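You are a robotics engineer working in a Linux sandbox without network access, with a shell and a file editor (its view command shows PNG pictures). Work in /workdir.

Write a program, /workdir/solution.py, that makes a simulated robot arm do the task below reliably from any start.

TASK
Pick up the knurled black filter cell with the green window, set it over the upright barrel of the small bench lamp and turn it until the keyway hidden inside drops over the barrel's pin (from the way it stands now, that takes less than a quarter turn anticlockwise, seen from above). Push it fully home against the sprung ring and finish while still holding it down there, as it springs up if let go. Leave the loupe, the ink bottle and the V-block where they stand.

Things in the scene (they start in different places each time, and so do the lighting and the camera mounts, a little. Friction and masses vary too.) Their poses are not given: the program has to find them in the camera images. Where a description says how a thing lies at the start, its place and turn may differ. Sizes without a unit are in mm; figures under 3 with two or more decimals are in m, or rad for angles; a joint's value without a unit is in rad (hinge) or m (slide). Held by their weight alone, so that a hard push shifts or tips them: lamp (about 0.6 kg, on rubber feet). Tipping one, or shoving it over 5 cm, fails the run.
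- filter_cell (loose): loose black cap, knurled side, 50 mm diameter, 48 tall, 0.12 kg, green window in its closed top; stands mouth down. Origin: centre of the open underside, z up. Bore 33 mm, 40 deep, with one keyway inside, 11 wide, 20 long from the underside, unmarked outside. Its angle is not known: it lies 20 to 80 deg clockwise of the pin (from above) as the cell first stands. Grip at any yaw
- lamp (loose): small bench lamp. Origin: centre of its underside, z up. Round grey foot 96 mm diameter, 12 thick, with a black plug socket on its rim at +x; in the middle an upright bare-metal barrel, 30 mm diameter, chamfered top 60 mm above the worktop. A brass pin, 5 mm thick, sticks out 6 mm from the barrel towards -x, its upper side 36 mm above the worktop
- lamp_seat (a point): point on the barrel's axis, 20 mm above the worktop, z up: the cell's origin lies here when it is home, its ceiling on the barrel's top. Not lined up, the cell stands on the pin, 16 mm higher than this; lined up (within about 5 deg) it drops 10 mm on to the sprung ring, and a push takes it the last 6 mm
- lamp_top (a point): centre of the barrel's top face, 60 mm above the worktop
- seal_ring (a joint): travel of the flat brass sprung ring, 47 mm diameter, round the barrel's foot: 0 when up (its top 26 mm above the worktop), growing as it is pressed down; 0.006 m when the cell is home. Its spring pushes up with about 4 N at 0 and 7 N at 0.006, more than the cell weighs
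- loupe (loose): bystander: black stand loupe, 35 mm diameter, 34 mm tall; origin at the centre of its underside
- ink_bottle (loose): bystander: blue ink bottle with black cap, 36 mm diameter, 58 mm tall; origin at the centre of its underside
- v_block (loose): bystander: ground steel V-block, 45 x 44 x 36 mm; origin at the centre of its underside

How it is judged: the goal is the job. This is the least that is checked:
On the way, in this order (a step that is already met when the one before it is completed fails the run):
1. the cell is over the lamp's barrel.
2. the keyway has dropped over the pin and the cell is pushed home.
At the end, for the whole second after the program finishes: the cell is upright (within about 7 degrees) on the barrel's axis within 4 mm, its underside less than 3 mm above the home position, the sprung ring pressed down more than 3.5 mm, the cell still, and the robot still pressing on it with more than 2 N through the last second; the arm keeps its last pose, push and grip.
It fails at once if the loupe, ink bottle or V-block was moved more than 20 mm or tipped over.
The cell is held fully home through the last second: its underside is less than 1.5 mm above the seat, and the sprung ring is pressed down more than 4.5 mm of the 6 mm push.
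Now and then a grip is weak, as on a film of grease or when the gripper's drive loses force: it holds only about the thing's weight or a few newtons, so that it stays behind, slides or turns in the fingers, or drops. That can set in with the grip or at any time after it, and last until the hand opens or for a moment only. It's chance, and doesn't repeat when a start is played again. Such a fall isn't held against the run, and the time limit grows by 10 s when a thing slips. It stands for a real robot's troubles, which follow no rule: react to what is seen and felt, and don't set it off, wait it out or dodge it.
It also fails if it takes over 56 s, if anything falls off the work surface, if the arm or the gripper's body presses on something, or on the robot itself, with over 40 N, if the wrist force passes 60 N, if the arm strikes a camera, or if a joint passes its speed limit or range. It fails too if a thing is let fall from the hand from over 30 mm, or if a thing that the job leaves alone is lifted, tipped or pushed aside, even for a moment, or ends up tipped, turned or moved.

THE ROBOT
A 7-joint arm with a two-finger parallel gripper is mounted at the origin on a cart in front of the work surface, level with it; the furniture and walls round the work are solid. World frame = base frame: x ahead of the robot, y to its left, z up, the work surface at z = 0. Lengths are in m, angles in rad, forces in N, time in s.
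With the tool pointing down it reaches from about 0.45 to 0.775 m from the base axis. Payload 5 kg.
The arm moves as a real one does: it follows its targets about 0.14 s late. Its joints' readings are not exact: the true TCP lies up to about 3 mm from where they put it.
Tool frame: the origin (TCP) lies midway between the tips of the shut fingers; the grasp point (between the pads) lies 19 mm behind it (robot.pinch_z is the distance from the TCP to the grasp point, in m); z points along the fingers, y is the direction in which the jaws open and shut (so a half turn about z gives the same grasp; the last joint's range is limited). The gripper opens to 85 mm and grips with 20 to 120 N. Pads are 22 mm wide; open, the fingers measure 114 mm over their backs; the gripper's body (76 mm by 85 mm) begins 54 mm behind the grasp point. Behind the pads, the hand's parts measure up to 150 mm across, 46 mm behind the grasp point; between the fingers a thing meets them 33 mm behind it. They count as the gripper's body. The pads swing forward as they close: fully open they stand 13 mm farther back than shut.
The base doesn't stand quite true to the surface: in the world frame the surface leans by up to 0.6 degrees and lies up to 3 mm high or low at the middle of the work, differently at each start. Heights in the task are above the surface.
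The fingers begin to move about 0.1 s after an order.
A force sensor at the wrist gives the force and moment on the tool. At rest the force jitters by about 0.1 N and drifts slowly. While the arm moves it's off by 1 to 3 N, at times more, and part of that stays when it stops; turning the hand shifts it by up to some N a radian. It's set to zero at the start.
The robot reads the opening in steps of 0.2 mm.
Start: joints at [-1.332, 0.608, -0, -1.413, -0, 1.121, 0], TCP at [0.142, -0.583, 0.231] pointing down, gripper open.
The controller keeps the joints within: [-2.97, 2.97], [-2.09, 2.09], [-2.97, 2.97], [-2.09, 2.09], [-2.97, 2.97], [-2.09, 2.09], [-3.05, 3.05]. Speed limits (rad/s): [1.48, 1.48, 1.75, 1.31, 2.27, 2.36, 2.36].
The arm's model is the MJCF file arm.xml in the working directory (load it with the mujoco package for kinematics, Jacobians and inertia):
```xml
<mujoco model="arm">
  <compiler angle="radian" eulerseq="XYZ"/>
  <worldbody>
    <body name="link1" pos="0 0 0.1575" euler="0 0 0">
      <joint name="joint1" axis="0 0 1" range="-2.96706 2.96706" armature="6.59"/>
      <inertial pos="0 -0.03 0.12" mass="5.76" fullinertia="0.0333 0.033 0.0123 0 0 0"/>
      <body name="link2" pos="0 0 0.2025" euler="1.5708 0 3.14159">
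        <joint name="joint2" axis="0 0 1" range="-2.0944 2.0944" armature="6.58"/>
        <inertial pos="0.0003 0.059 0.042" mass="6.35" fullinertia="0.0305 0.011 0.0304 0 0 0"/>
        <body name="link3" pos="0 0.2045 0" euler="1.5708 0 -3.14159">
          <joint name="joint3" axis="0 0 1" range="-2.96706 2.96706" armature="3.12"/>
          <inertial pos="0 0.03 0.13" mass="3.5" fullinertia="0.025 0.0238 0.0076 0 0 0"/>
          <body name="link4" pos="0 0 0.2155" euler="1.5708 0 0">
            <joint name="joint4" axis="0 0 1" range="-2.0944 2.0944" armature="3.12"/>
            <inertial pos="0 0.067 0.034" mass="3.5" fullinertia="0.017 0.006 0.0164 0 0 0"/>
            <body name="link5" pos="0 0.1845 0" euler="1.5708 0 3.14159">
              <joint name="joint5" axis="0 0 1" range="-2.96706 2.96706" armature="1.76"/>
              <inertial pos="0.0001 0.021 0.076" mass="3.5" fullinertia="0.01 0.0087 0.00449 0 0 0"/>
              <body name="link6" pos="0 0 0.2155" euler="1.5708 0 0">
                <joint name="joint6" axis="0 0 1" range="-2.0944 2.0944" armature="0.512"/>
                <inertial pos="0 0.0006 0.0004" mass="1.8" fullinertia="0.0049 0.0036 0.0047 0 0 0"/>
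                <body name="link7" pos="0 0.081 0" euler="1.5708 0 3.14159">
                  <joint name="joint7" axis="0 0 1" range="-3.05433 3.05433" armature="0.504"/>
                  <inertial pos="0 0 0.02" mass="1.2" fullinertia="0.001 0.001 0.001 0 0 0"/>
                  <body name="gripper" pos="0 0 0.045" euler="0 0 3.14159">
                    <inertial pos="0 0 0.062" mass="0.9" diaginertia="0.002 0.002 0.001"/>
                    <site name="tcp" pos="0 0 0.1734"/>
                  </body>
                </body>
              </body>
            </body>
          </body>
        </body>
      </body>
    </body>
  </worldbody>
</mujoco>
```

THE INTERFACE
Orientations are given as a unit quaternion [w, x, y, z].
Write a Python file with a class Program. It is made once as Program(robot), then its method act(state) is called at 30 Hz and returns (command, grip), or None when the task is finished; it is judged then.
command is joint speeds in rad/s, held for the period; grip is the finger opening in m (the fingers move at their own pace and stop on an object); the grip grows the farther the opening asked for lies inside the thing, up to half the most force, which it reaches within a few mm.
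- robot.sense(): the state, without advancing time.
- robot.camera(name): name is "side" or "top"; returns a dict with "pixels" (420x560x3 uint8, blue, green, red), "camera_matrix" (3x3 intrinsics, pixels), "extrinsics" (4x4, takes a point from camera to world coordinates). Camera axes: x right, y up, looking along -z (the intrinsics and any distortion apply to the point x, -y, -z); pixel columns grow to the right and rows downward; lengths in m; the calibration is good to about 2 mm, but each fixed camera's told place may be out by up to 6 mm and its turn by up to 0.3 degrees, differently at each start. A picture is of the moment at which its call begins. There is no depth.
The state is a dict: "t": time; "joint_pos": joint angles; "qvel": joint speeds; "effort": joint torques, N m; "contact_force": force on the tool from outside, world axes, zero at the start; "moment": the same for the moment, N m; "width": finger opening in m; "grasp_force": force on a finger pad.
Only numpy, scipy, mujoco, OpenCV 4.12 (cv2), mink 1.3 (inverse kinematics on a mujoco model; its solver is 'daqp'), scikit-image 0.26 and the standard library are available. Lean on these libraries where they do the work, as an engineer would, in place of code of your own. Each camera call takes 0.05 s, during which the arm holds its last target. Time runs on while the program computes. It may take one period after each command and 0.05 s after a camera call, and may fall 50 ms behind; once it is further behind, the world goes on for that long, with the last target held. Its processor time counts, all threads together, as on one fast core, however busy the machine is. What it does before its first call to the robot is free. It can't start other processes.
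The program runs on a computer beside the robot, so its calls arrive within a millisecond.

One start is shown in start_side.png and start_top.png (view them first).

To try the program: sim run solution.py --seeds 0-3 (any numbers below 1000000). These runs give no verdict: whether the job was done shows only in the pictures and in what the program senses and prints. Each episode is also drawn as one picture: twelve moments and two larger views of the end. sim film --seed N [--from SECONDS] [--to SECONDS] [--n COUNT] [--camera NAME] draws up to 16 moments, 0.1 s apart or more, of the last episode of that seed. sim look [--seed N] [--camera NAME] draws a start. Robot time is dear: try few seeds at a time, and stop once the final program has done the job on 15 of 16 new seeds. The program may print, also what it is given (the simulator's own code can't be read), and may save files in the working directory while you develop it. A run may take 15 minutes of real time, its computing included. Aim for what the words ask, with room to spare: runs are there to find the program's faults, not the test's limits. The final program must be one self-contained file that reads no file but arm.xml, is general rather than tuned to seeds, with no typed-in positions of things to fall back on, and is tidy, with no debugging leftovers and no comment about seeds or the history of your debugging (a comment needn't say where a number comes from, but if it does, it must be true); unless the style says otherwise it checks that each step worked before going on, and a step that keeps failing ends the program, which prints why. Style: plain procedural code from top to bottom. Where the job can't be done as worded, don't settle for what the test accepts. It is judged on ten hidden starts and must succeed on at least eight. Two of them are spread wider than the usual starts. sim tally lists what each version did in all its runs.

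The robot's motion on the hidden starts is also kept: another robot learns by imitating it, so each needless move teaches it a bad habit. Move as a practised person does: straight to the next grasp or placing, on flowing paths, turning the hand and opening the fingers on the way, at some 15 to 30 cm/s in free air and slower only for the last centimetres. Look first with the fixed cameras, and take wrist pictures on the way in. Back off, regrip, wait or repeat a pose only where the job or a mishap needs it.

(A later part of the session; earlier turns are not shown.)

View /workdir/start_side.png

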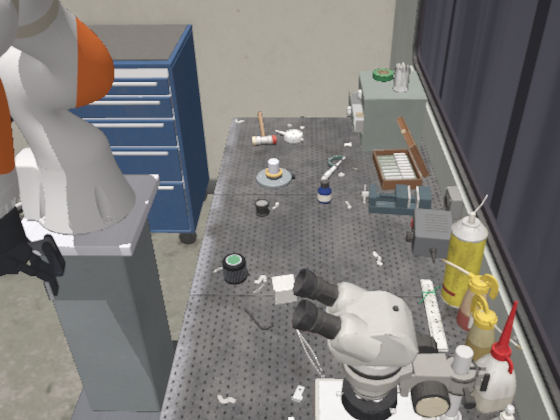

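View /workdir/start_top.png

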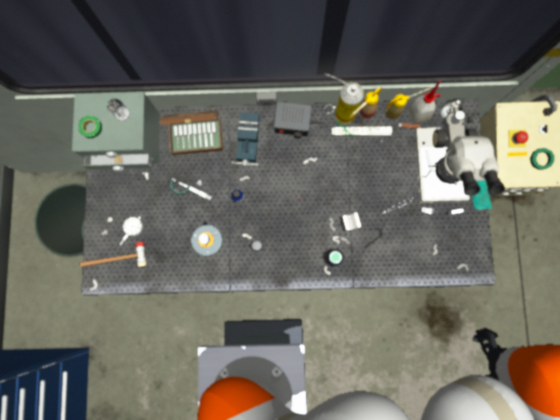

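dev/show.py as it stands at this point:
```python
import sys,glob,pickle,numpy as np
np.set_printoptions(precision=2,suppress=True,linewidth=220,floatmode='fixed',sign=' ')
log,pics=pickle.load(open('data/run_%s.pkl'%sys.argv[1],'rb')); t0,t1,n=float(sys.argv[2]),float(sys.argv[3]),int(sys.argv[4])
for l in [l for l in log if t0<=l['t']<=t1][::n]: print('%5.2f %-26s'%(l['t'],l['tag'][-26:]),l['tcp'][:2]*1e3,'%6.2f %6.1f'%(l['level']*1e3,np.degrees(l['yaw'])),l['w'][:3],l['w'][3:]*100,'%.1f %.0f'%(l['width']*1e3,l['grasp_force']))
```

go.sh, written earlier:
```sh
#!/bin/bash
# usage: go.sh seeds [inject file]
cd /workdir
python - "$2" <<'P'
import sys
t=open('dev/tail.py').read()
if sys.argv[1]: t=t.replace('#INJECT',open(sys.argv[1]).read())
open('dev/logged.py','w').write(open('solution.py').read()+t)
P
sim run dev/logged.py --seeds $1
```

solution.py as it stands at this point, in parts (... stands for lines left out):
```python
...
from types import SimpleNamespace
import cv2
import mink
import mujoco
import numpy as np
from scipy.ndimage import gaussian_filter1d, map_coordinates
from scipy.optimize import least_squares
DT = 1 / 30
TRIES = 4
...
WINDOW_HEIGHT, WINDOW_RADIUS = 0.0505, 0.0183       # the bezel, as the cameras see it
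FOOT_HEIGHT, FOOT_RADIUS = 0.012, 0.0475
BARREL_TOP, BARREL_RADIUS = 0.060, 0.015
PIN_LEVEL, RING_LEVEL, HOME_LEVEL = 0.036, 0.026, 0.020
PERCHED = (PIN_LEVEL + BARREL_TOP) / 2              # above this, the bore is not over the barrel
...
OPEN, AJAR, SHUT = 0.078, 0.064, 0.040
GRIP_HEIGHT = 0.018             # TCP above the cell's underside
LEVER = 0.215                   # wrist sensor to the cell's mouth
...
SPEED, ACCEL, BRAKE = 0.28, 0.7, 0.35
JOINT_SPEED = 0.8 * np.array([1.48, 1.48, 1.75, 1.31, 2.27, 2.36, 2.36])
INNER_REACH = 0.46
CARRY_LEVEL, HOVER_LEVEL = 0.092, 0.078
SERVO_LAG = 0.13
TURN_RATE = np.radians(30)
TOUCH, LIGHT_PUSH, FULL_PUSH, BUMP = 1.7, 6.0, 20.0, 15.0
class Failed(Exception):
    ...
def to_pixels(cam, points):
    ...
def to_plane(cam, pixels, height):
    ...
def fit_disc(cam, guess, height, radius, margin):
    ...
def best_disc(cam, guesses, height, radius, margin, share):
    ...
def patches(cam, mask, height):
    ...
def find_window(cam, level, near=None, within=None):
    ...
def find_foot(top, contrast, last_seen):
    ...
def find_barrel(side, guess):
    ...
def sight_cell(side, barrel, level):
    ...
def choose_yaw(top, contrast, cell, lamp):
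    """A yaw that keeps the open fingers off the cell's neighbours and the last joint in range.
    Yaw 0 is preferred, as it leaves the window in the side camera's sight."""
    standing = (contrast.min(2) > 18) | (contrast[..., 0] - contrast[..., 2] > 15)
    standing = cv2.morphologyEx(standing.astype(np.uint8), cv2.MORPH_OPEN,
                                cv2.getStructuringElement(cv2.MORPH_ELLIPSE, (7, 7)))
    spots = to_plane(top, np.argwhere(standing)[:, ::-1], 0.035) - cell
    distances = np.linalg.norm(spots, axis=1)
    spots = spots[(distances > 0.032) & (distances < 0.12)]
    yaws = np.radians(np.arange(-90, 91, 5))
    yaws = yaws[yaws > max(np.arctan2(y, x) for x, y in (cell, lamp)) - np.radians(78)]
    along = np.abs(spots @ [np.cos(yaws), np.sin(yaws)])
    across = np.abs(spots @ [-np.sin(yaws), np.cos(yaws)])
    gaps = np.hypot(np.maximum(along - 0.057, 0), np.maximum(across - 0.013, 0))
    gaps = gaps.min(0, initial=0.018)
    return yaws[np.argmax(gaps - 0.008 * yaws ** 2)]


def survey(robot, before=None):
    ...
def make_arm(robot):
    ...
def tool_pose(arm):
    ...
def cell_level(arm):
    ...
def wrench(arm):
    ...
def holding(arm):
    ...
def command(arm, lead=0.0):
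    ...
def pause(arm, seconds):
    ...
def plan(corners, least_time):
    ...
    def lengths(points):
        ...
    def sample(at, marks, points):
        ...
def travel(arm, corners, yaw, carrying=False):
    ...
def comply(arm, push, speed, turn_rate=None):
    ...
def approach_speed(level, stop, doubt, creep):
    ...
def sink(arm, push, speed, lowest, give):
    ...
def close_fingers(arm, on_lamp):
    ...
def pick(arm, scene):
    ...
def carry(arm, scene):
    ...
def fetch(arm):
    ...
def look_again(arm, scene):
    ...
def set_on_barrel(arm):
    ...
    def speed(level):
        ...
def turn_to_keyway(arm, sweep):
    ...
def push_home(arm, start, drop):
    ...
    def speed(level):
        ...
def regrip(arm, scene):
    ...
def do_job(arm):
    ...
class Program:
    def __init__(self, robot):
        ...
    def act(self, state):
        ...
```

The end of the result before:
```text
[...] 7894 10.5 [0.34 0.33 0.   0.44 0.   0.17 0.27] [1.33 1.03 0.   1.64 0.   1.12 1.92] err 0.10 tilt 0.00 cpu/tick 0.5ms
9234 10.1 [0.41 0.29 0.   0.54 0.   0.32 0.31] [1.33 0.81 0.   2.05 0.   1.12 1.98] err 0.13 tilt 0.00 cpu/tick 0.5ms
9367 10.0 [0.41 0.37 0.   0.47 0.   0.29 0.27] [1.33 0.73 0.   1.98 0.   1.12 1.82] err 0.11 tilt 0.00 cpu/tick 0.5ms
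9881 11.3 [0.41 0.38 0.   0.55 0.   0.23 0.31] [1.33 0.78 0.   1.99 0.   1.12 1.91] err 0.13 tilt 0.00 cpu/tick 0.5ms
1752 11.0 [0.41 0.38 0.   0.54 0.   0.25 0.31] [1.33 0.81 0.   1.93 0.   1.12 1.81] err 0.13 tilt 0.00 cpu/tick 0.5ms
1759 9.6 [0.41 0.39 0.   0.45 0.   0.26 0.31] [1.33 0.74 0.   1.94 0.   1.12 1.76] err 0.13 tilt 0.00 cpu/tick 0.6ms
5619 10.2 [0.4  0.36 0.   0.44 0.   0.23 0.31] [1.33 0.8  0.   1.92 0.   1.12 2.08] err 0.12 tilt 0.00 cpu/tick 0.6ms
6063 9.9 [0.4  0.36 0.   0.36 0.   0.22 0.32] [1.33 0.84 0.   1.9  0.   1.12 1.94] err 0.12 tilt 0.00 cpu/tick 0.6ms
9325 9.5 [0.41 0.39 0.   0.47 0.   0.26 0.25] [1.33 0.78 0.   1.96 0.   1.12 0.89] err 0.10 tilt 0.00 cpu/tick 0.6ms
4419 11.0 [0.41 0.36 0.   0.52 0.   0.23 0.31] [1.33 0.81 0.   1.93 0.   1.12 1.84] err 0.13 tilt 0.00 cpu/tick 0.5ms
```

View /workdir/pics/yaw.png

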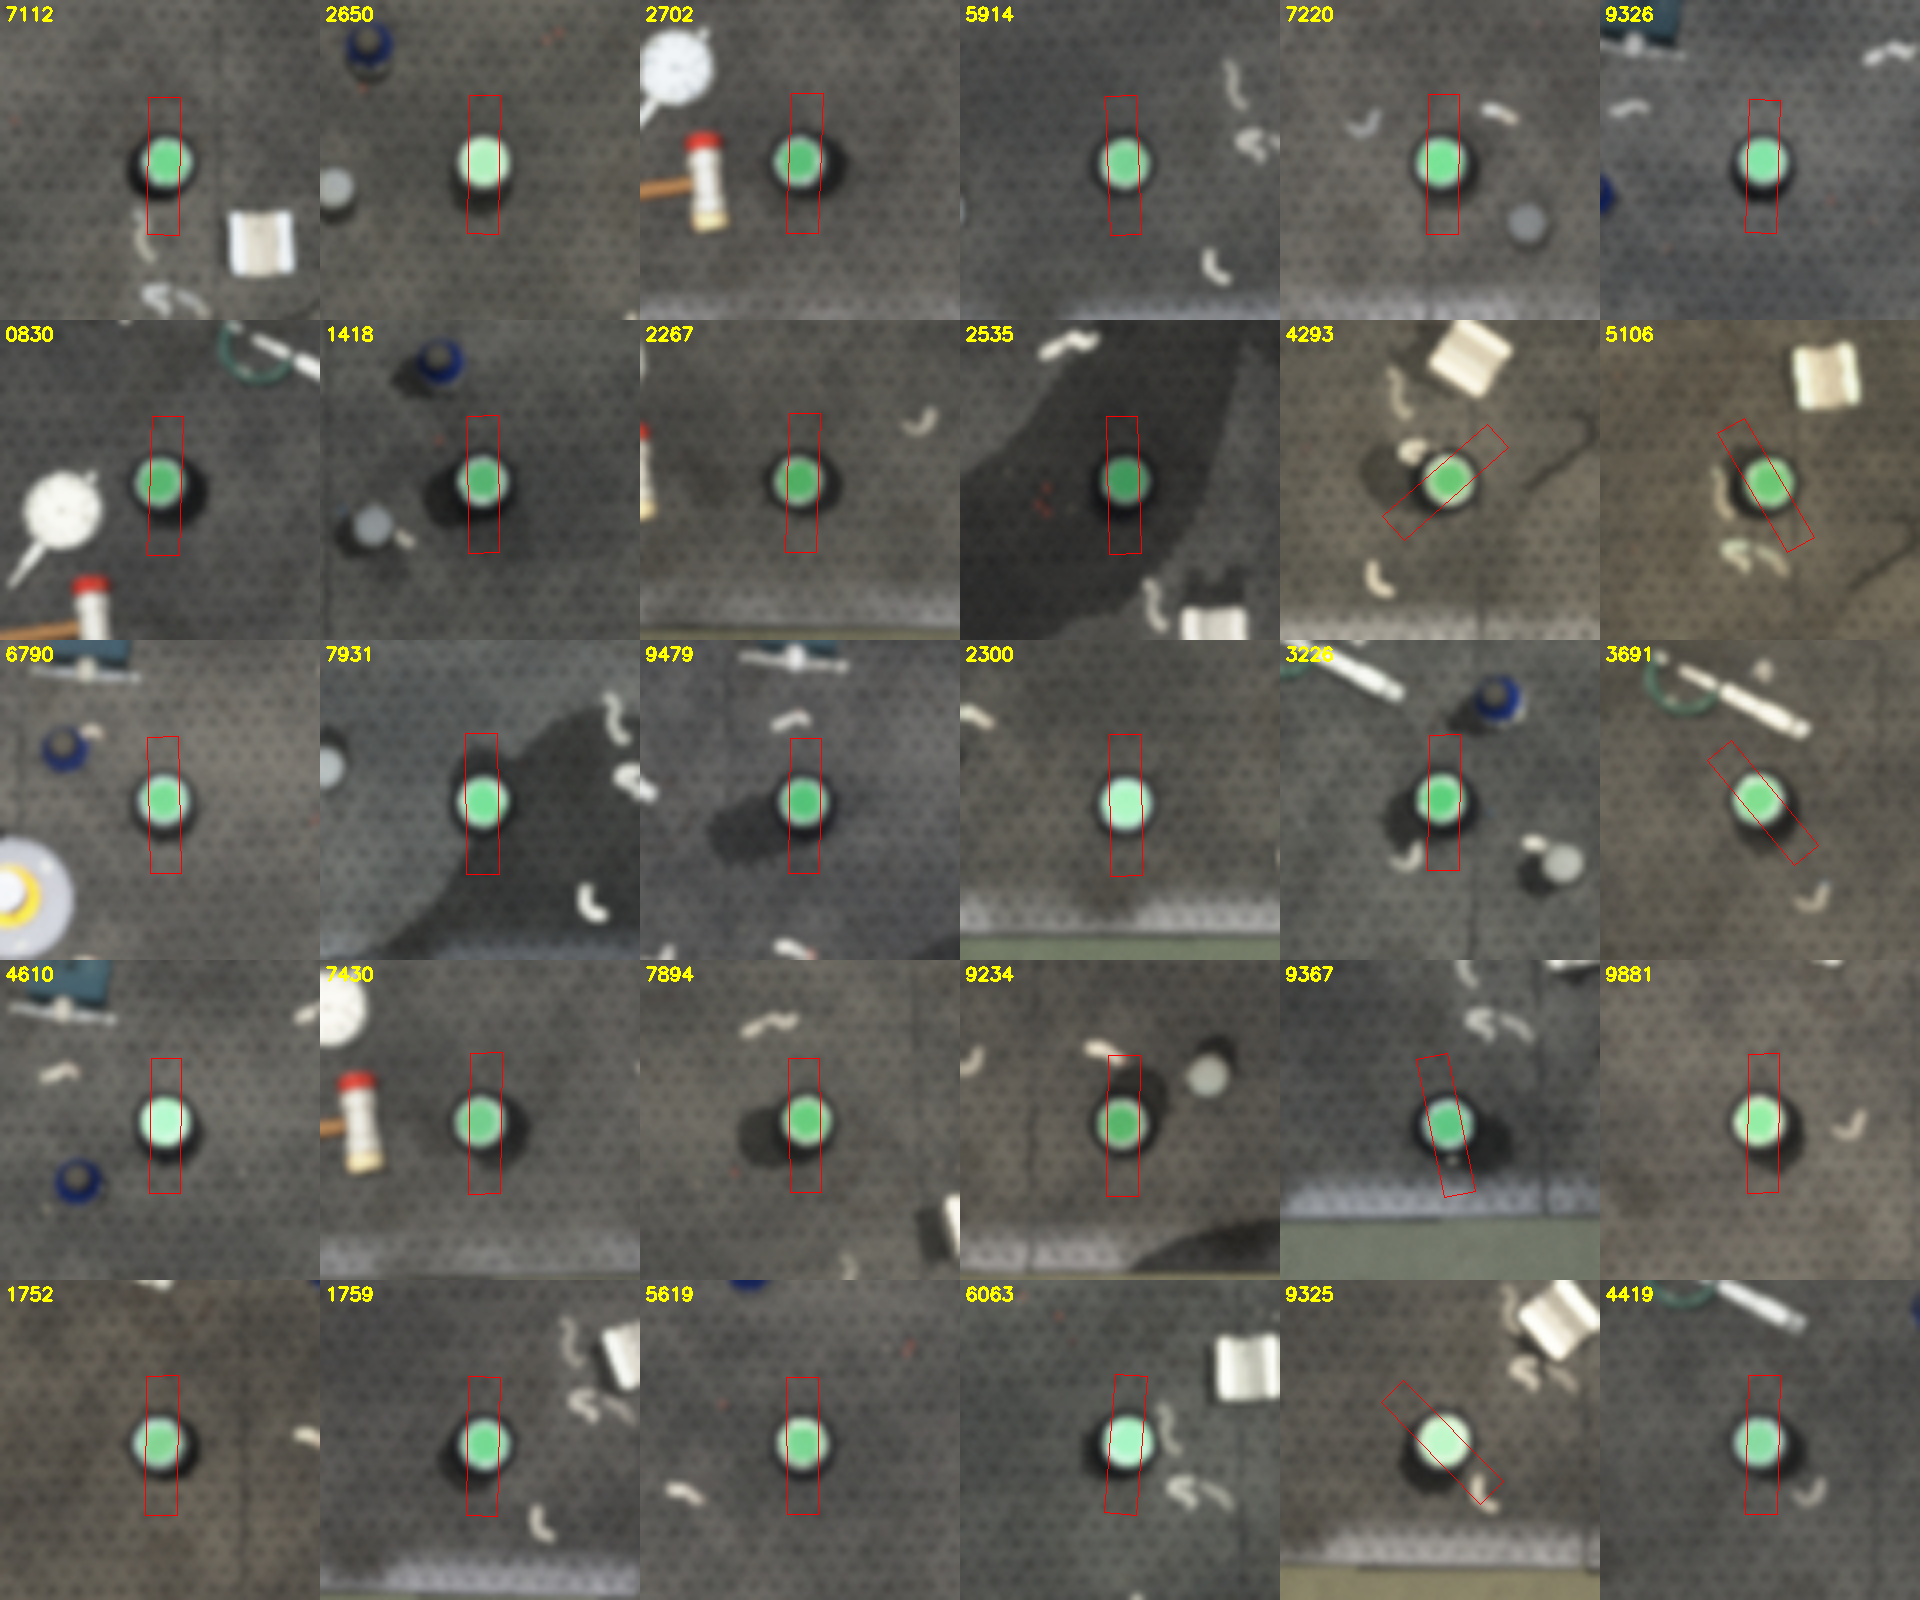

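```bash
cd /workdir; cat > dev/mask.py <<'E'
import sys,pickle,glob,numpy as np,cv2
sys.path.insert(0,'.')
import solution as S
ims=[];z=[]
for f in sorted(glob.glob('data/s_*.pkl'))+sorted(glob.glob('data/seed_*.pkl')):
    d=pickle.load(open(f,'rb'));top=d['top'][0];side=d['side'][0]
    c=top['pixels'].astype(np.int16)-cv2.medianBlur(top['pixels'],71)
    blue=cv2.morphologyEx((c[...,0]-c[...,2]>15).astype(np.uint8),cv2.MORPH_CLOSE,np.ones((9,9),np.uint8))
    m=cv2.morphologyEx((c.min(2)>18).astype(np.uint8)|blue,cv2.MORPH_OPEN,cv2.getStructuringElement(cv2.MORPH_ELLIPSE,(9,9)))
    im=top['pixels'].copy(); im[m>0,2]=255; im[m>0,1]//=2; ims.append(cv2.resize(im[160:295,150:390],None,fx=1.35,fy=1.35))
    if f[-8:-4] in('2535','9479','1418'):
        class R:
            def camera(s,n): return d[n][0]
        sc=S.survey(R()); g=sc.lamp-sc.bias+sc.side_cell-(sc.cell-sc.bias)
        ft=S.fit_disc(side,g,.012,.0475,.014); b=S.fit_disc(side,ft[0],.06,.015,.007); print(g,ft,b)
        u=S.to_pixels(side,np.r_[g,.03]).astype(int); z.append(cv2.resize(side['pixels'][u[1]-32:u[1]+32,u[0]-32:u[0]+32],(324,182),interpolation=2))
ims+=z
while len(ims)%6: ims.append(ims[0]*0)
cv2.imwrite('pics/mask.png',np.vstack([np.hstack(ims[i:i+6]) for i in range(0,len(ims),6)]))
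E
python dev/mask.py
```

View /workdir/pics/mask.png

```text
[0.38778339 0.2384985 ] (array([0.38789669, 0.24007945]), np.float64(0.625)) (array([0.38710911, 0.23972725]), np.float64(0.5625))
[0.48941947 0.02286152] (array([0.48865807, 0.01808862]), np.float64(0.22916666666666666)) (array([0.48709334, 0.02319753]), np.float64(0.75))
[0.43200483 0.17180121] (array([0.43078354, 0.17218129]), np.float64(0.25)) (array([0.43074824, 0.17546371]), np.float64(0.7708333333333334))
```

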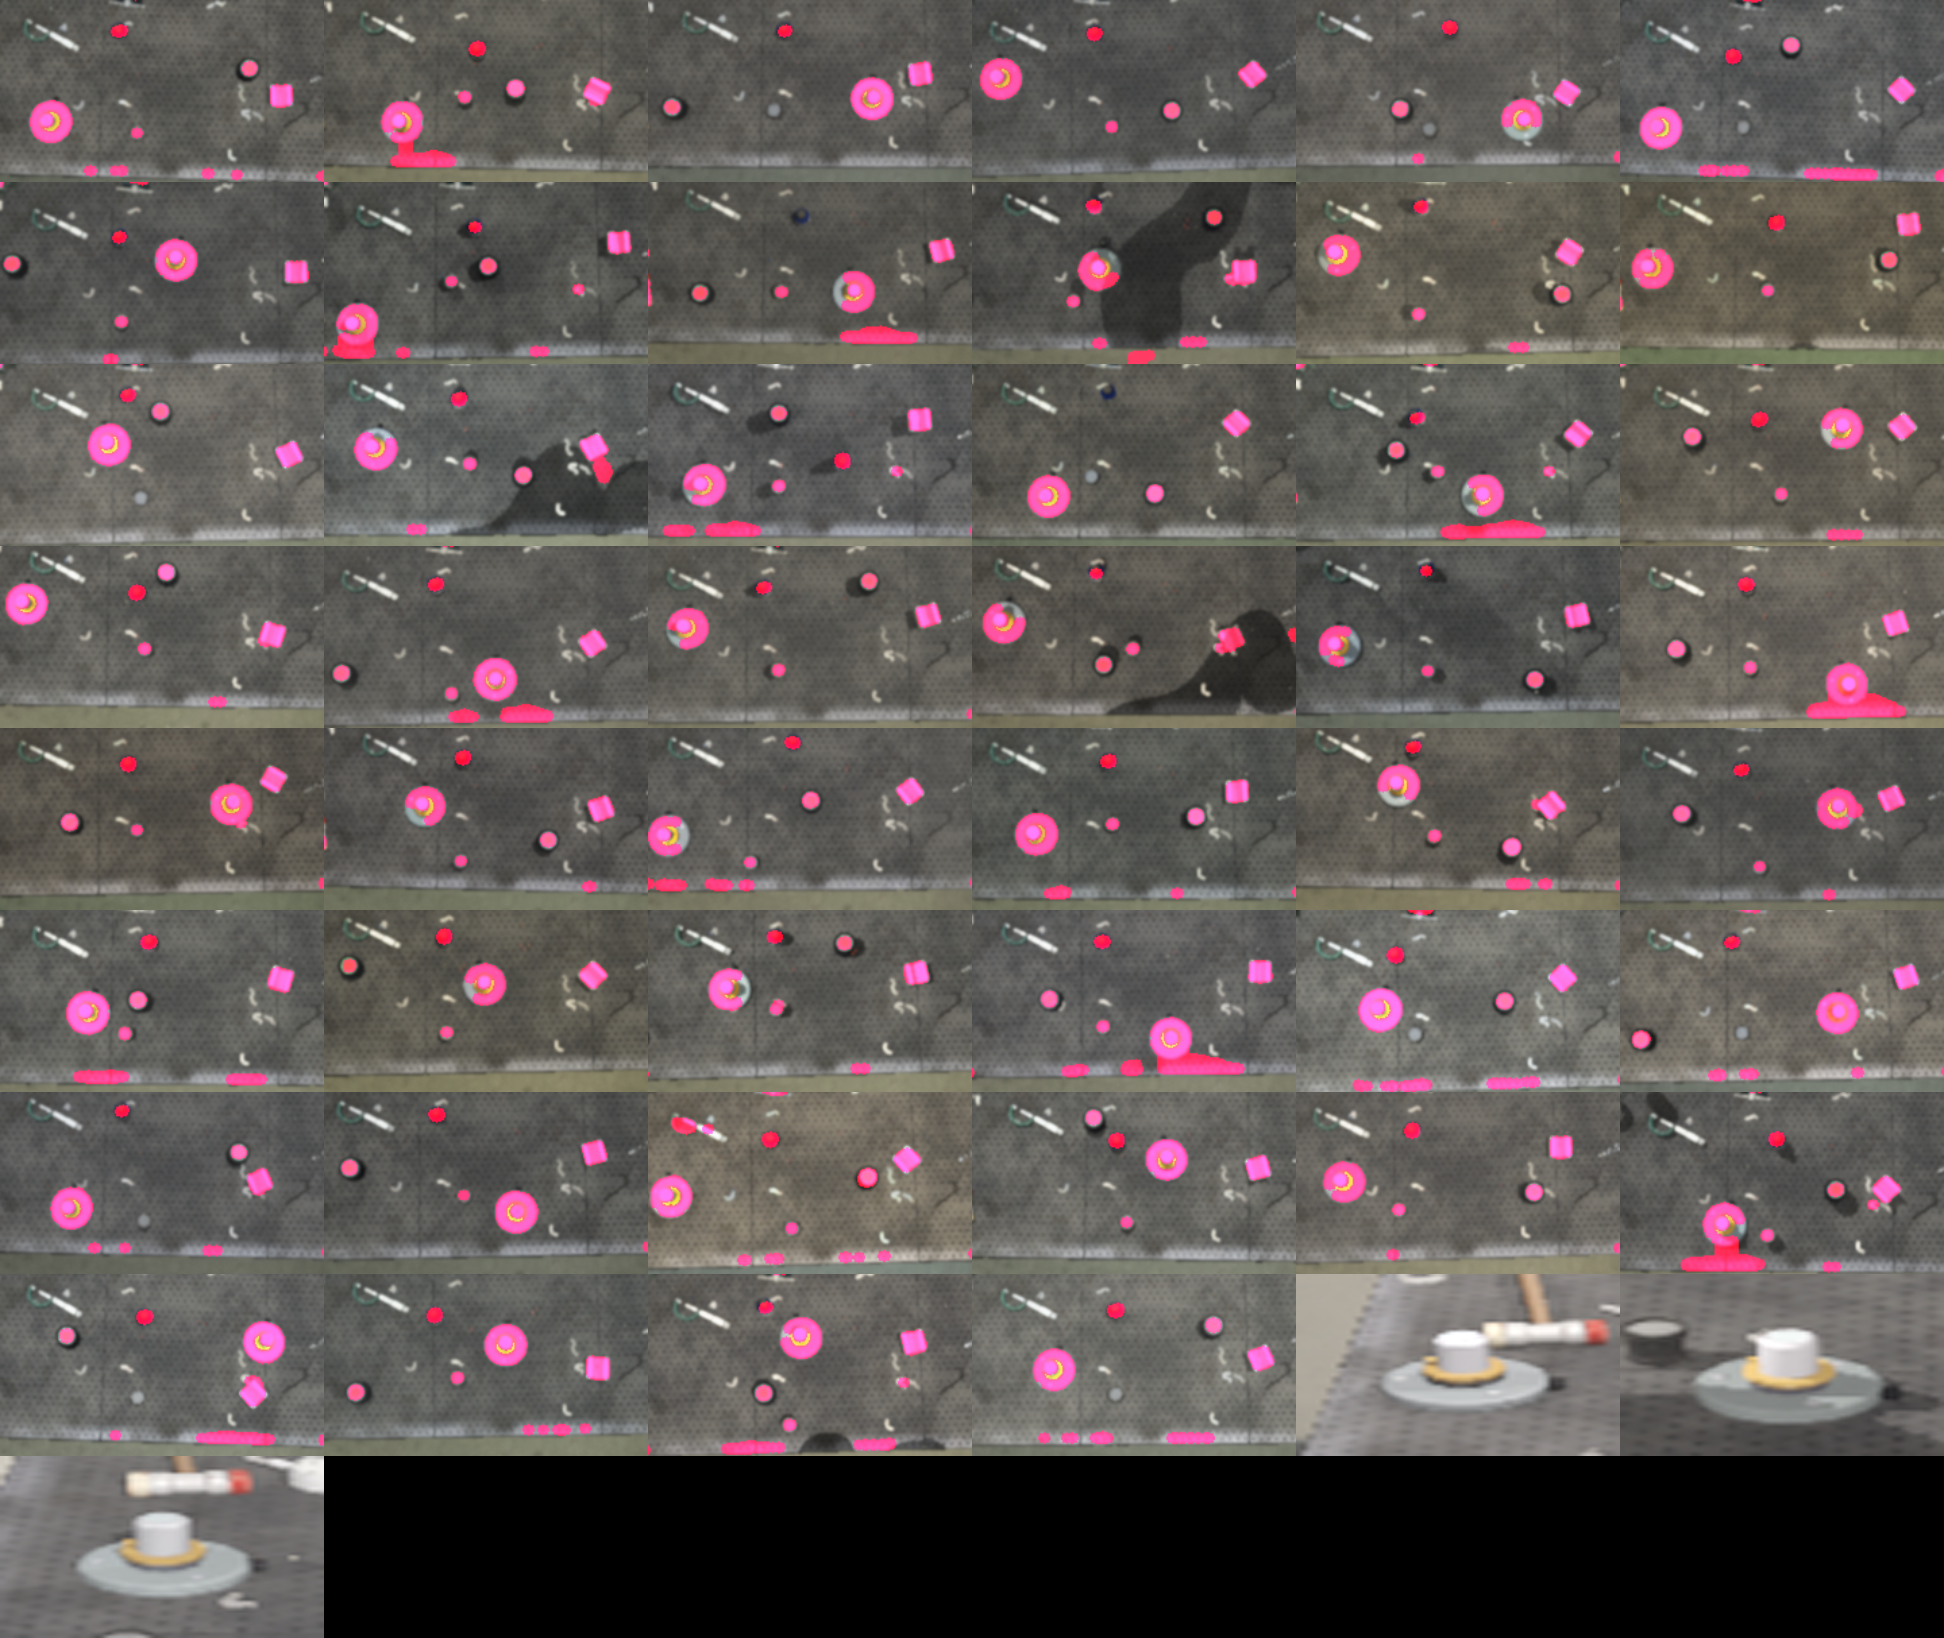

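```bash
cd /workdir; python - <<'E'
s=open('solution.py').read()
i=s.index("    standing = (contrast.min(2)"); j=s.index("    spots = to_plane(top")
s=s[:i]+'''    disc = cv2.getStructuringElement(cv2.MORPH_ELLIPSE, (7, 7))
    pale = (contrast.min(2) > 15).astype(np.uint8)
    blue = (contrast[..., 0] - contrast[..., 2] > 15).astype(np.uint8)
    blue = cv2.morphologyEx(blue, cv2.MORPH_CLOSE, np.ones((9, 9), np.uint8))
    standing = cv2.morphologyEx(pale | blue, cv2.MORPH_OPEN, disc)      # drops the thin swarf
'''+s[j:]
open('solution.py','w').write(s)
E
sed -i 's/c.min(2)>18/c.min(2)>15/; s/MORPH_ELLIPSE,(9,9)/MORPH_ELLIPSE,(7,7)/' dev/mask.py; python dev/mask.py >/dev/null; python dev/vtest.py 'data/s*_*.pkl' | grep -o 'yaw [-0-9]*' | tr '\n' ' '
```

View /workdir/pics/mask.png

```text
yaw 0 yaw 0 yaw 0 yaw 0 yaw 0 yaw 0 yaw 0 yaw 0 yaw 0 yaw 0 yaw -50 yaw 30 yaw 0 yaw 0 yaw 0 yaw 0 yaw 0 yaw 40 yaw 0 yaw 0 yaw 0 yaw 0 yaw 50 yaw 0 yaw 0 yaw 0 yaw 0 yaw -5 yaw 45 yaw 0 yaw 15 yaw 0 yaw 0 yaw 0 yaw 0 yaw -25 yaw -20 yaw 0 yaw 0 yaw 0 yaw 0 yaw 0 yaw 45 yaw 0 yaw 0 yaw 0
```

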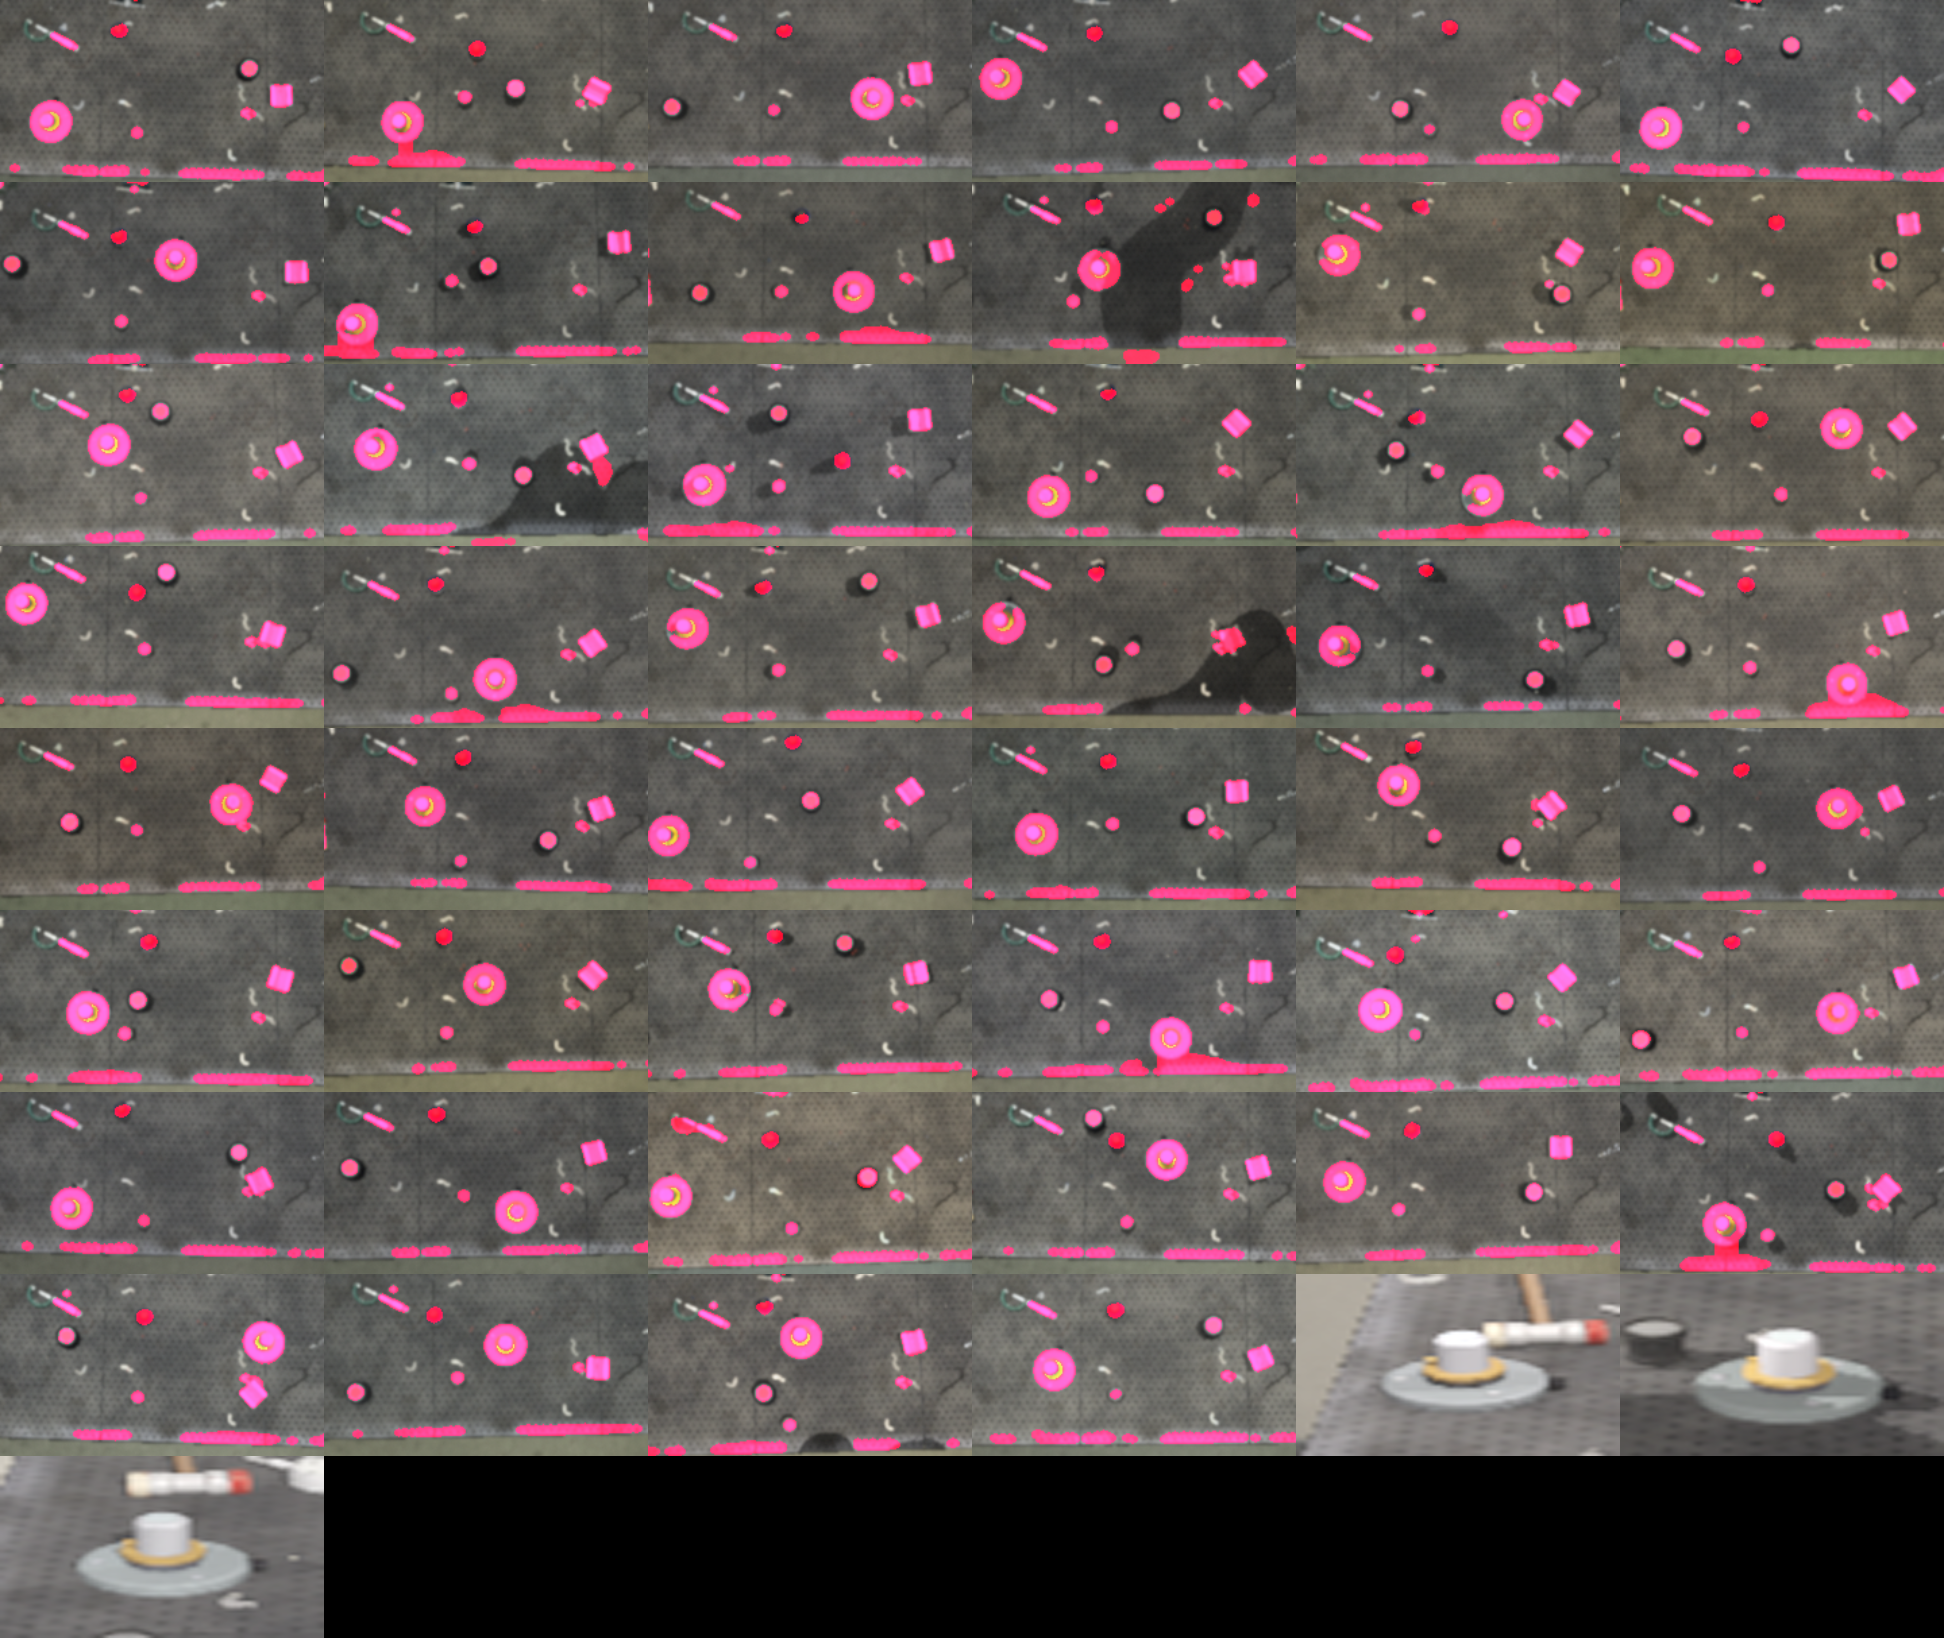

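```bash
cd /workdir; sed -i 's/^TMAX=24/TMAX=50/' dev/tail.py; dev/go.sh 200-211 | grep -v 'drawn\|printed'
```

```text
seed 200: ran (15.25 s)
  peaks (forces smoothed over 0.04 s; joint_speed as a share of its limit): {'wrist_N': 15.54, 'joint_speed': 0.44}
      sight (array([-1.1, -0.1]), np.float64(1.5))
    done: the cell is held home
      547112 t=12.9 Fend 13.1->14.3 level 20.2 | set_on 2.7s dxy [-0.3 -0. ] Fz 7.9 Fl 1.5 Mz 0.02 lv 36.0 dyaw 0 | turn_to 1.6s dxy [ 0.4 -0. ] Fz 6.5 Fl 2.4 Mz 0.05 lv 34.2 dyaw 41 | push_home 2.0s dxy [ 0.1 -0. ] Fz 17.7 Fl 2.1 Mz 0.02 lv 20.2 dyaw 0
seed 201: ran (15.22 s)
  peaks (forces smoothed over 0.04 s; joint_speed as a share of its limit): {'wrist_N': 15.5, 'joint_speed': 0.45}
      sight (array([-2.4, -0.2]), np.float64(-0.8))
    done: the cell is held home
      559326 t=12.8 Fend 13.0->14.2 level 20.6 | set_on 2.6s dxy [-0.7 -0.1] Fz 9.1 Fl 1.7 Mz 0.02 lv 36.4 dyaw 0 | turn_to 1.5s dxy [-0.6 -0.2] Fz 5.6 Fl 1.8 Mz 0.03 lv 34.5 dyaw 35 | push_home 1.9s dxy [-0.  0.] Fz 17.6 Fl 2.1 Mz 0.01 lv 20.6 dyaw 0
seed 202: ran (15.18 s)
  peaks (forces smoothed over 0.04 s; joint_speed as a share of its limit): {'wrist_N': 17.73, 'joint_speed': 0.39}
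      sight (array([-0.9, -0.1]), np.float64(-0.5))
    done: the cell is held home
      586063 t=12.8 Fend 16.4->15.5 level 21.0 | set_on 2.7s dxy [-0.2  0. ] Fz 8.6 Fl 1.3 Mz 0.01 lv 36.6 dyaw 0 | turn_to 1.8s dxy [-0.5  0.6] Fz 6.9 Fl 1.6 Mz 0.04 lv 34.6 dyaw 44 | push_home 2.1s dxy [-0. -0.] Fz 20.7 Fl 2.3 Mz 0.03 lv 21.0 dyaw 0
seed 203: ran (15.32 s)
  peaks (forces smoothed over 0.04 s; joint_speed as a share of its limit): {'wrist_N': 23.69, 'joint_speed': 0.5}
      sight (array([1.3, 0.1]), np.float64(0.3))
    done: the cell is held home
      579234 t=12.9 Fend 15.4->14.7 level 20.4 | set_on 2.6s dxy [ 0.3 -0. ] Fz 7.7 Fl 1.7 Mz 0.02 lv 36.2 dyaw 0 | turn_to 1.7s dxy [-2.6 -1.1] Fz 7.6 Fl 4.5 Mz 0.08 lv 34.4 dyaw 43 | push_home 2.2s dxy [-0.1 -0.3] Fz 16.1 Fl 2.9 Mz 0.04 lv 20.4 dyaw 0
seed 204: ran (15.12 s)
  peaks (forces smoothed over 0.04 s; joint_speed as a share of its limit): {'wrist_N': 19.65, 'joint_speed': 0.43}
      sight (array([-1., -0.]), np.float64(-1.9))
    done: the cell is held home
      567931 t=12.7 Fend 16.2->15.7 level 20.2 | set_on 2.9s dxy [-0.3 -0. ] Fz 9.2 Fl 1.5 Mz 0.02 lv 35.7 dyaw 0 | turn_to 1.5s dxy [0.7 0. ] Fz 6.7 Fl 2.9 Mz 0.04 lv 33.9 dyaw 36 | push_home 2.1s dxy [-0.   0.1] Fz 19.7 Fl 2.2 Mz 0.01 lv 20.2 dyaw 0
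seed 205: ran (16.85 s)
  peaks (forces smoothed over 0.04 s; joint_speed as a share of its limit): {'wrist_N': 18.02, 'joint_speed': 0.48}
      sight None
    done: the cell is held home
      562535 t=14.5 Fend 16.5->15.7 level 20.5 | set_on 3.8s dxy [-0. -0.] Fz 9.5 Fl 1.5 Mz 0.03 lv 36.0 dyaw 0 | turn_to 2.4s dxy [-0.4  0.9] Fz 7.1 Fl 1.5 Mz 0.03 lv 34.1 dyaw 58 | push_home 2.1s dxy [-0.  -0.1] Fz 20.6 Fl 2.2 Mz 0.03 lv 20.4 dyaw 0
seed 206: ran (15.05 s)
  peaks (forces smoothed over 0.04 s; joint_speed as a share of its limit): {'wrist_N': 16.58, 'joint_speed': 0.4}
      sight (array([-0.8, -0. ]), np.float64(-0.8))
    done: the cell is held home
      577894 t=12.7 Fend 15.7->15.3 level 18.6 | set_on 3.0s dxy [-0.4  0.8] Fz 6.9 Fl 5.0 Mz 0.03 lv 34.3 dyaw 0 | turn_to 0.7s dxy [-0.1  0.1] Fz 5.4 Fl 1.0 Mz 0.01 lv 32.5 dyaw 13 | push_home 2.2s dxy [-0.   0.1] Fz 19.0 Fl 2.4 Mz 0.01 lv 18.6 dyaw 0
seed 207: ran (15.45 s)
  peaks (forces smoothed over 0.04 s; joint_speed as a share of its limit): {'wrist_N': 18.04, 'joint_speed': 0.42}
      sight (array([0.4, 0.1]), np.float64(-1.2))
    done: the cell is held home
      561418 t=13.1 Fend 12.2->13.5 level 20.3 | set_on 2.7s dxy [0.1 0. ] Fz 7.9 Fl 1.5 Mz 0.02 lv 36.0 dyaw 0 | turn_to 1.9s dxy [0.7 0.4] Fz 7.9 Fl 2.5 Mz 0.04 lv 34.1 dyaw 48 | push_home 1.9s dxy [ 0. -0.] Fz 16.2 Fl 2.0 Mz 0.02 lv 20.3 dyaw 0
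seed 208: ran (15.22 s)
  peaks (forces smoothed over 0.04 s; joint_speed as a share of its limit): {'wrist_N': 13.37, 'joint_speed': 0.39}
      sight (array([-0.6, -0. ]), np.float64(-1.4))
    done: the cell is held home
      574610 t=12.8 Fend 12.3->13.7 level 20.9 | set_on 2.4s dxy [-0.2 -0.1] Fz 7.6 Fl 1.8 Mz 0.02 lv 36.6 dyaw 0 | turn_to 1.6s dxy [-0.4  0.3] Fz 7.0 Fl 1.4 Mz 0.03 lv 34.8 dyaw 39 | push_home 2.0s dxy [-0. -0.] Fz 15.1 Fl 2.3 Mz 0.01 lv 20.9 dyaw 0
seed 209: ran (15.42 s)
  peaks (forces smoothed over 0.04 s; joint_speed as a share of its limit): {'wrist_N': 15.89, 'joint_speed': 0.52}
      sight (array([1.2, 0. ]), np.float64(-0.2))
    done: the cell is held home
      560830 t=13.0 Fend 15.5->14.9 level 21.0 | set_on 2.5s dxy [ 0.3 -0.2] Fz 6.1 Fl 1.6 Mz 0.03 lv 36.5 dyaw 0 | turn_to 0.6s dxy [-0.1  0. ] Fz 3.9 Fl 0.8 Mz 0.02 lv 34.6 dyaw 9 | push_home 2.0s dxy [-0.1 -0. ] Fz 18.4 Fl 2.3 Mz 0.02 lv 21.0 dyaw 0
seed 210: ran (16.35 s)
  peaks (forces smoothed over 0.04 s; joint_speed as a share of its limit): {'wrist_N': 22.0, 'joint_speed': 0.51}
      sight (array([0.2, 0. ]), np.float64(-2.0))
    done: the cell is held home
      581752 t=14.0 Fend 12.6->13.9 level 20.7 | set_on 2.6s dxy [-0.  0.] Fz 8.0 Fl 1.9 Mz 0.02 lv 36.4 dyaw 0 | turn_to 2.1s dxy [2.4 1.6] Fz 8.1 Fl 3.8 Mz 0.05 lv 34.6 dyaw 54 | push_home 2.0s dxy [0.1 0. ] Fz 15.7 Fl 2.1 Mz 0.04 lv 20.7 dyaw 0
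seed 211: ran (15.98 s)
  peaks (forces smoothed over 0.04 s; joint_speed as a share of its limit): {'wrist_N': 14.58, 'joint_speed': 0.42}
      sight None
    done: the cell is held home
      569479 t=13.6 Fend 12.4->13.7 level 21.6 | set_on 3.4s dxy [-0.4  0. ] Fz 10.5 Fl 2.3 Mz 0.02 lv 37.4 dyaw 0 | turn_to 1.7s dxy [-0.2  0.4] Fz 6.0 Fl 1.1 Mz 0.03 lv 35.5 dyaw 42 | push_home 1.9s dxy [-0.  0.] Fz 16.3 Fl 2.0 Mz 0.02 lv 21.6 dyaw 0
12 run
```

```bash
cd /workdir; cat > dev/inj2.py <<'E'
TMAX=45
def inject(s,st,tag,out):
    f=s.first; a=s.arm
    if 'mode' not in f:
        f['mode']={'547112':('set_on',.05,1.8),'559326':('turn_to',1,1.8),'586063':('push_home',.031,1.0),'579234':('set_on',.066,1.0)}['%06d'%int(s.pics[1][2]['extrinsics'][0,3]*1e6)]; print('MODE',f['mode'])
    m=f['mode']
    if 'g' not in f and m[0] in tag and cell_level(a)<m[1]: f['g']=.0485
    if 'g' in f and a.grip!=SHUT: f['over']=1
    if 'g' in f and 'over' not in f:
        f['g']+=np.clip((st['grasp_force']-m[2])*4e-6,-2e-5,8e-5); return out[0],f['g']
    return out
E
dev/go.sh 200-203 dev/inj2.py | grep -v 'drawn\|printed'; python dev/show.py 547112 7 20 8
```

```text
seed 200: ran (17.7 s)
  peaks (forces smoothed over 0.04 s; joint_speed as a share of its limit): {'wrist_N': 16.71, 'joint_speed': 0.44}
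    MODE ('set_on', 0.05, 1.8)
      sight (array([-1.1, -0.1]), np.float64(1.5))
    the cell is not home; taking a fresh grip
      sight (array([1.6, 0.1]), np.float64(-3.9))
    done: the cell is held home
      547112 t=15.3 Fend 12.5->14.2 level 20.8 | set_on 2.9s dxy [ 0. -0.] Fz 6.5 Fl 0.9 Mz 0.01 lv 34.7 dyaw 0 | turn_to 1.5s dxy [ 0.1 -0.2] Fz 5.9 Fl 1.2 Mz 0.04 lv 32.7 dyaw 38 | push_home 3.1s dxy [0. 0.] Fz 17.7 Fl 2.4 Mz 0.03 lv 20.8 dyaw 0
seed 201: ran (18.37 s)
  peaks (forces smoothed over 0.04 s; joint_speed as a share of its limit): {'wrist_N': 15.54, 'joint_speed': 0.45}
    MODE ('turn_to', 1, 1.8)
      sight (array([-2.4, -0.2]), np.float64(-0.8))
    the cell is not home; taking a fresh grip
      sight (array([-0., -0.]), np.float64(-0.2))
    done: the cell is held home
      559326 t=16.0 Fend 12.1->13.8 level 20.8 | set_on 2.6s dxy [-0.7 -0.1] Fz 9.1 Fl 1.7 Mz 0.02 lv 36.4 dyaw 0 | turn_to 1.3s dxy [-0.5 -0.2] Fz 7.0 Fl 2.0 Mz 0.03 lv 34.4 dyaw 36 | push_home 4.0s dxy [-0.1 -0.1] Fz 16.6 Fl 2.2 Mz 0.01 lv 20.8 dyaw 0
seed 202: ran (18.53 s)
  peaks (forces smoothed over 0.04 s; joint_speed as a share of its limit): {'wrist_N': 17.63, 'joint_speed': 0.39}
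    MODE ('push_home', 0.031, 1.0)
      sight (array([-0.9, -0.1]), np.float64(-0.5))
    the cell is not home; taking a fresh grip
      sight (array([0.5, 0. ]), np.float64(0.3))
    done: the cell is held home
      586063 t=16.1 Fend 16.4->15.2 level 21.6 | set_on 2.7s dxy [-0.2  0. ] Fz 8.6 Fl 1.3 Mz 0.01 lv 36.6 dyaw 0 | turn_to 1.8s dxy [-0.5  0.6] Fz 6.9 Fl 1.6 Mz 0.04 lv 34.6 dyaw 44 | push_home 4.2s dxy [-0.1 -0. ] Fz 17.7 Fl 2.3 Mz 0.03 lv 21.6 dyaw 0
seed 203: ran (18.67 s)
  peaks (forces smoothed over 0.04 s; joint_speed as a share of its limit): {'wrist_N': 23.69, 'joint_speed': 0.5}
    MODE ('set_on', 0.066, 1.0)
      sight (array([1.3, 0.1]), np.float64(0.3))
    the cell is not home; taking a fresh grip
      sight (array([-0.7, -0. ]), np.float64(11.0))
    done: the cell is held home
      579234 t=16.3 Fend 12.3->13.7 level 21.5 | set_on 3.0s dxy [ 0.6 -0. ] Fz 5.9 Fl 0.8 Mz 0.02 lv 35.0 dyaw 0 | turn_to 1.5s dxy [-1.7 -1.3] Fz 5.3 Fl 4.1 Mz 0.06 lv 33.0 dyaw 42 | push_home 4.1s dxy [-0.7 -0.5] Fz 15.4 Fl 3.0 Mz 0.03 lv 21.5 dyaw 0
4 run
 7.00 set_on_barrel/sink         [ 432.82  170.39]  60.95    0.0 [-0.12 -0.39  0.05] [-0.97  0.14 -0.25] 48.1 62
 7.27 set_on_barrel/sink         [ 432.85  170.40]  59.28    0.0 [-0.12 -0.32  0.18] [-0.13  0.10 -0.08] 48.1 62
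 7.53 set_on_barrel/sink         [ 432.86  170.40]  57.35    0.0 [-0.06  0.08  0.12] [-1.20  0.42 -1.13] 48.1 62
 7.80 set_on_barrel/sink         [ 432.86  170.40]  54.03    0.0 [ 0.31 -0.58  0.01] [ 0.03  1.60  0.45] 48.1 62
 8.07 set_on_barrel/sink         [ 432.87  170.41]  47.84    0.0 [ 0.46 -0.49  0.75] [ 0.31 -0.72 -0.43] 48.1 62
 8.33 set_on_barrel/sink         [ 432.83  170.39]  40.95    0.0 [-0.28 -0.03  0.25] [-0.56  0.50  0.11] 49.0 17
 8.60 set_on_barrel/sink         [ 432.84  170.40]  38.28    0.0 [-0.09  0.31  0.12] [-0.58 -0.78 -0.36] 49.4 4
 8.87 set_on_barrel/sink         [ 432.85  170.40]  36.81    0.0 [-0.15 -0.11 -0.16] [ 0.20  0.39 -0.37] 49.6 3
 9.13 set_on_barrel/sink         [ 432.92  170.41]  35.44    0.0 [ 0.47 -0.50  3.45] [-3.21 -8.85 -0.02] 49.6 2
 9.40 set_on_barrel/sink         [ 433.05  170.42]  34.99    0.0 [ 0.65 -0.34  5.25] [-4.82 -8.74  0.50] 49.6 2
 9.67 turn_to_keyway             [ 433.11  170.39]  34.76    1.1 [ 0.89 -0.57  4.52] [-5.31 -9.03  0.33] 49.6 3
 9.93 turn_to_keyway             [ 433.06  170.42]  34.72    8.9 [-0.44  0.02  3.03] [ 3.43  2.75 -1.04] 49.6 2
10.20 turn_to_keyway             [ 433.11  170.39]  34.41   16.9 [ 0.25  0.45  4.35] [-7.03 -7.21 -1.50] 49.6 3
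10.47 turn_to_keyway             [ 433.22  170.38]  34.41   24.9 [ 1.21 -0.76  4.20] [ -4.48 -20.67  -2.97] 49.6 2
10.73 turn_to_keyway             [ 433.32  170.29]  34.26   32.9 [ 0.98 -0.50  2.08] [-17.34  -8.48  -0.71] 49.6 2
11.00 turn_to_keyway             [ 433.21  170.19]  32.96   38.2 [ 0.66 -0.41 -0.06] [-3.23 -7.42  0.00] 49.6 1
11.27 push_home/sink             [ 433.20  170.22]  30.15   38.3 [ 0.01 -0.01  1.73] [ 5.01 -7.05  0.19] 49.6 0
11.53 push_home/sink             [ 433.24  170.23]  28.71   38.3 [-0.20 -0.12  2.74] [-0.32  1.04 -0.94] 49.6 1
11.80 push_home/sink             [ 433.25  170.23]  27.14   38.3 [ 0.11 -0.52  3.45] [-1.05  2.37  0.33] 49.6 1
12.07 push_home/sink             [ 433.26  170.24]  25.55   38.3 [ 0.01 -0.27  4.04] [-1.12  4.11  0.46] 49.6 1
12.33 push_home/sink             [ 433.27  170.24]  23.96   38.3 [-0.28 -0.51  4.59] [-2.18  3.16 -0.34] 49.6 2
12.60 push_home/sink             [ 433.28  170.24]  22.37   38.3 [-0.33 -0.58  4.99] [-0.73  4.09 -0.46] 49.6 2
12.87 regrip/pause               [ 433.21  170.22]  21.55   38.3 [-0.09 -0.24  1.24] [ 0.39  0.01 -0.60] 58.0 0
13.18 regrip/travel              [ 433.18  170.21]  21.86   38.3 [ 0.01 -0.60  0.38] [-0.21  0.46  0.38] 64.0 0
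13.45 regrip/pause               [ 433.25  170.23]  27.44   38.3 [ 0.24 -0.23  1.45] [ 0.10 -0.96  1.11] 64.0 0
13.72 regrip/close_fingers       [ 433.21  170.22]  26.46   38.3 [ 0.14  0.19 -0.52] [ 0.28 -1.17  0.54] 60.6 0
13.98 push_home/sink             [ 433.24  170.23]  26.30   38.3 [-0.34 -0.13  3.01] [-2.07  7.08 -1.81] 48.1 63
14.25 push_home/sink             [ 433.25  170.23]  24.43   38.3 [-0.52 -0.58  3.89] [-2.33  4.83  0.49] 48.1 63
14.52 push_home/sink             [ 433.26  170.23]  22.84   38.3 [-0.64  0.07  4.18] [-5.10  6.28 -1.38] 48.1 63
14.78 push_home/sink             [ 433.27  170.23]  21.46   38.3 [-0.41 -0.33  5.23] [-4.36  5.46 -0.05] 48.1 63
15.05 push_home/sink             [ 433.27  170.23]  20.87   38.3 [-0.41 -0.20  5.67] [-5.77  5.25 -1.37] 48.1 63
15.32 after                      [ 433.24  170.20]  20.77   38.3 [ 0.02 -0.15 12.53] [-3.55  3.76 -0.58] 48.1 64
15.58 after                      [ 433.25  170.20]  20.76   38.3 [-0.37 -0.36 14.19] [-6.39 11.98 -0.50] 48.1 64
15.85 after                      [ 433.25  170.20]  20.76   38.3 [-0.24 -0.33 14.27] [-6.61 11.80 -1.32] 48.1 64
16.12 after                      [ 433.25  170.20]  20.76   38.3 [-0.26 -0.23 14.34] [-6.76 11.26 -1.50] 48.1 64
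```

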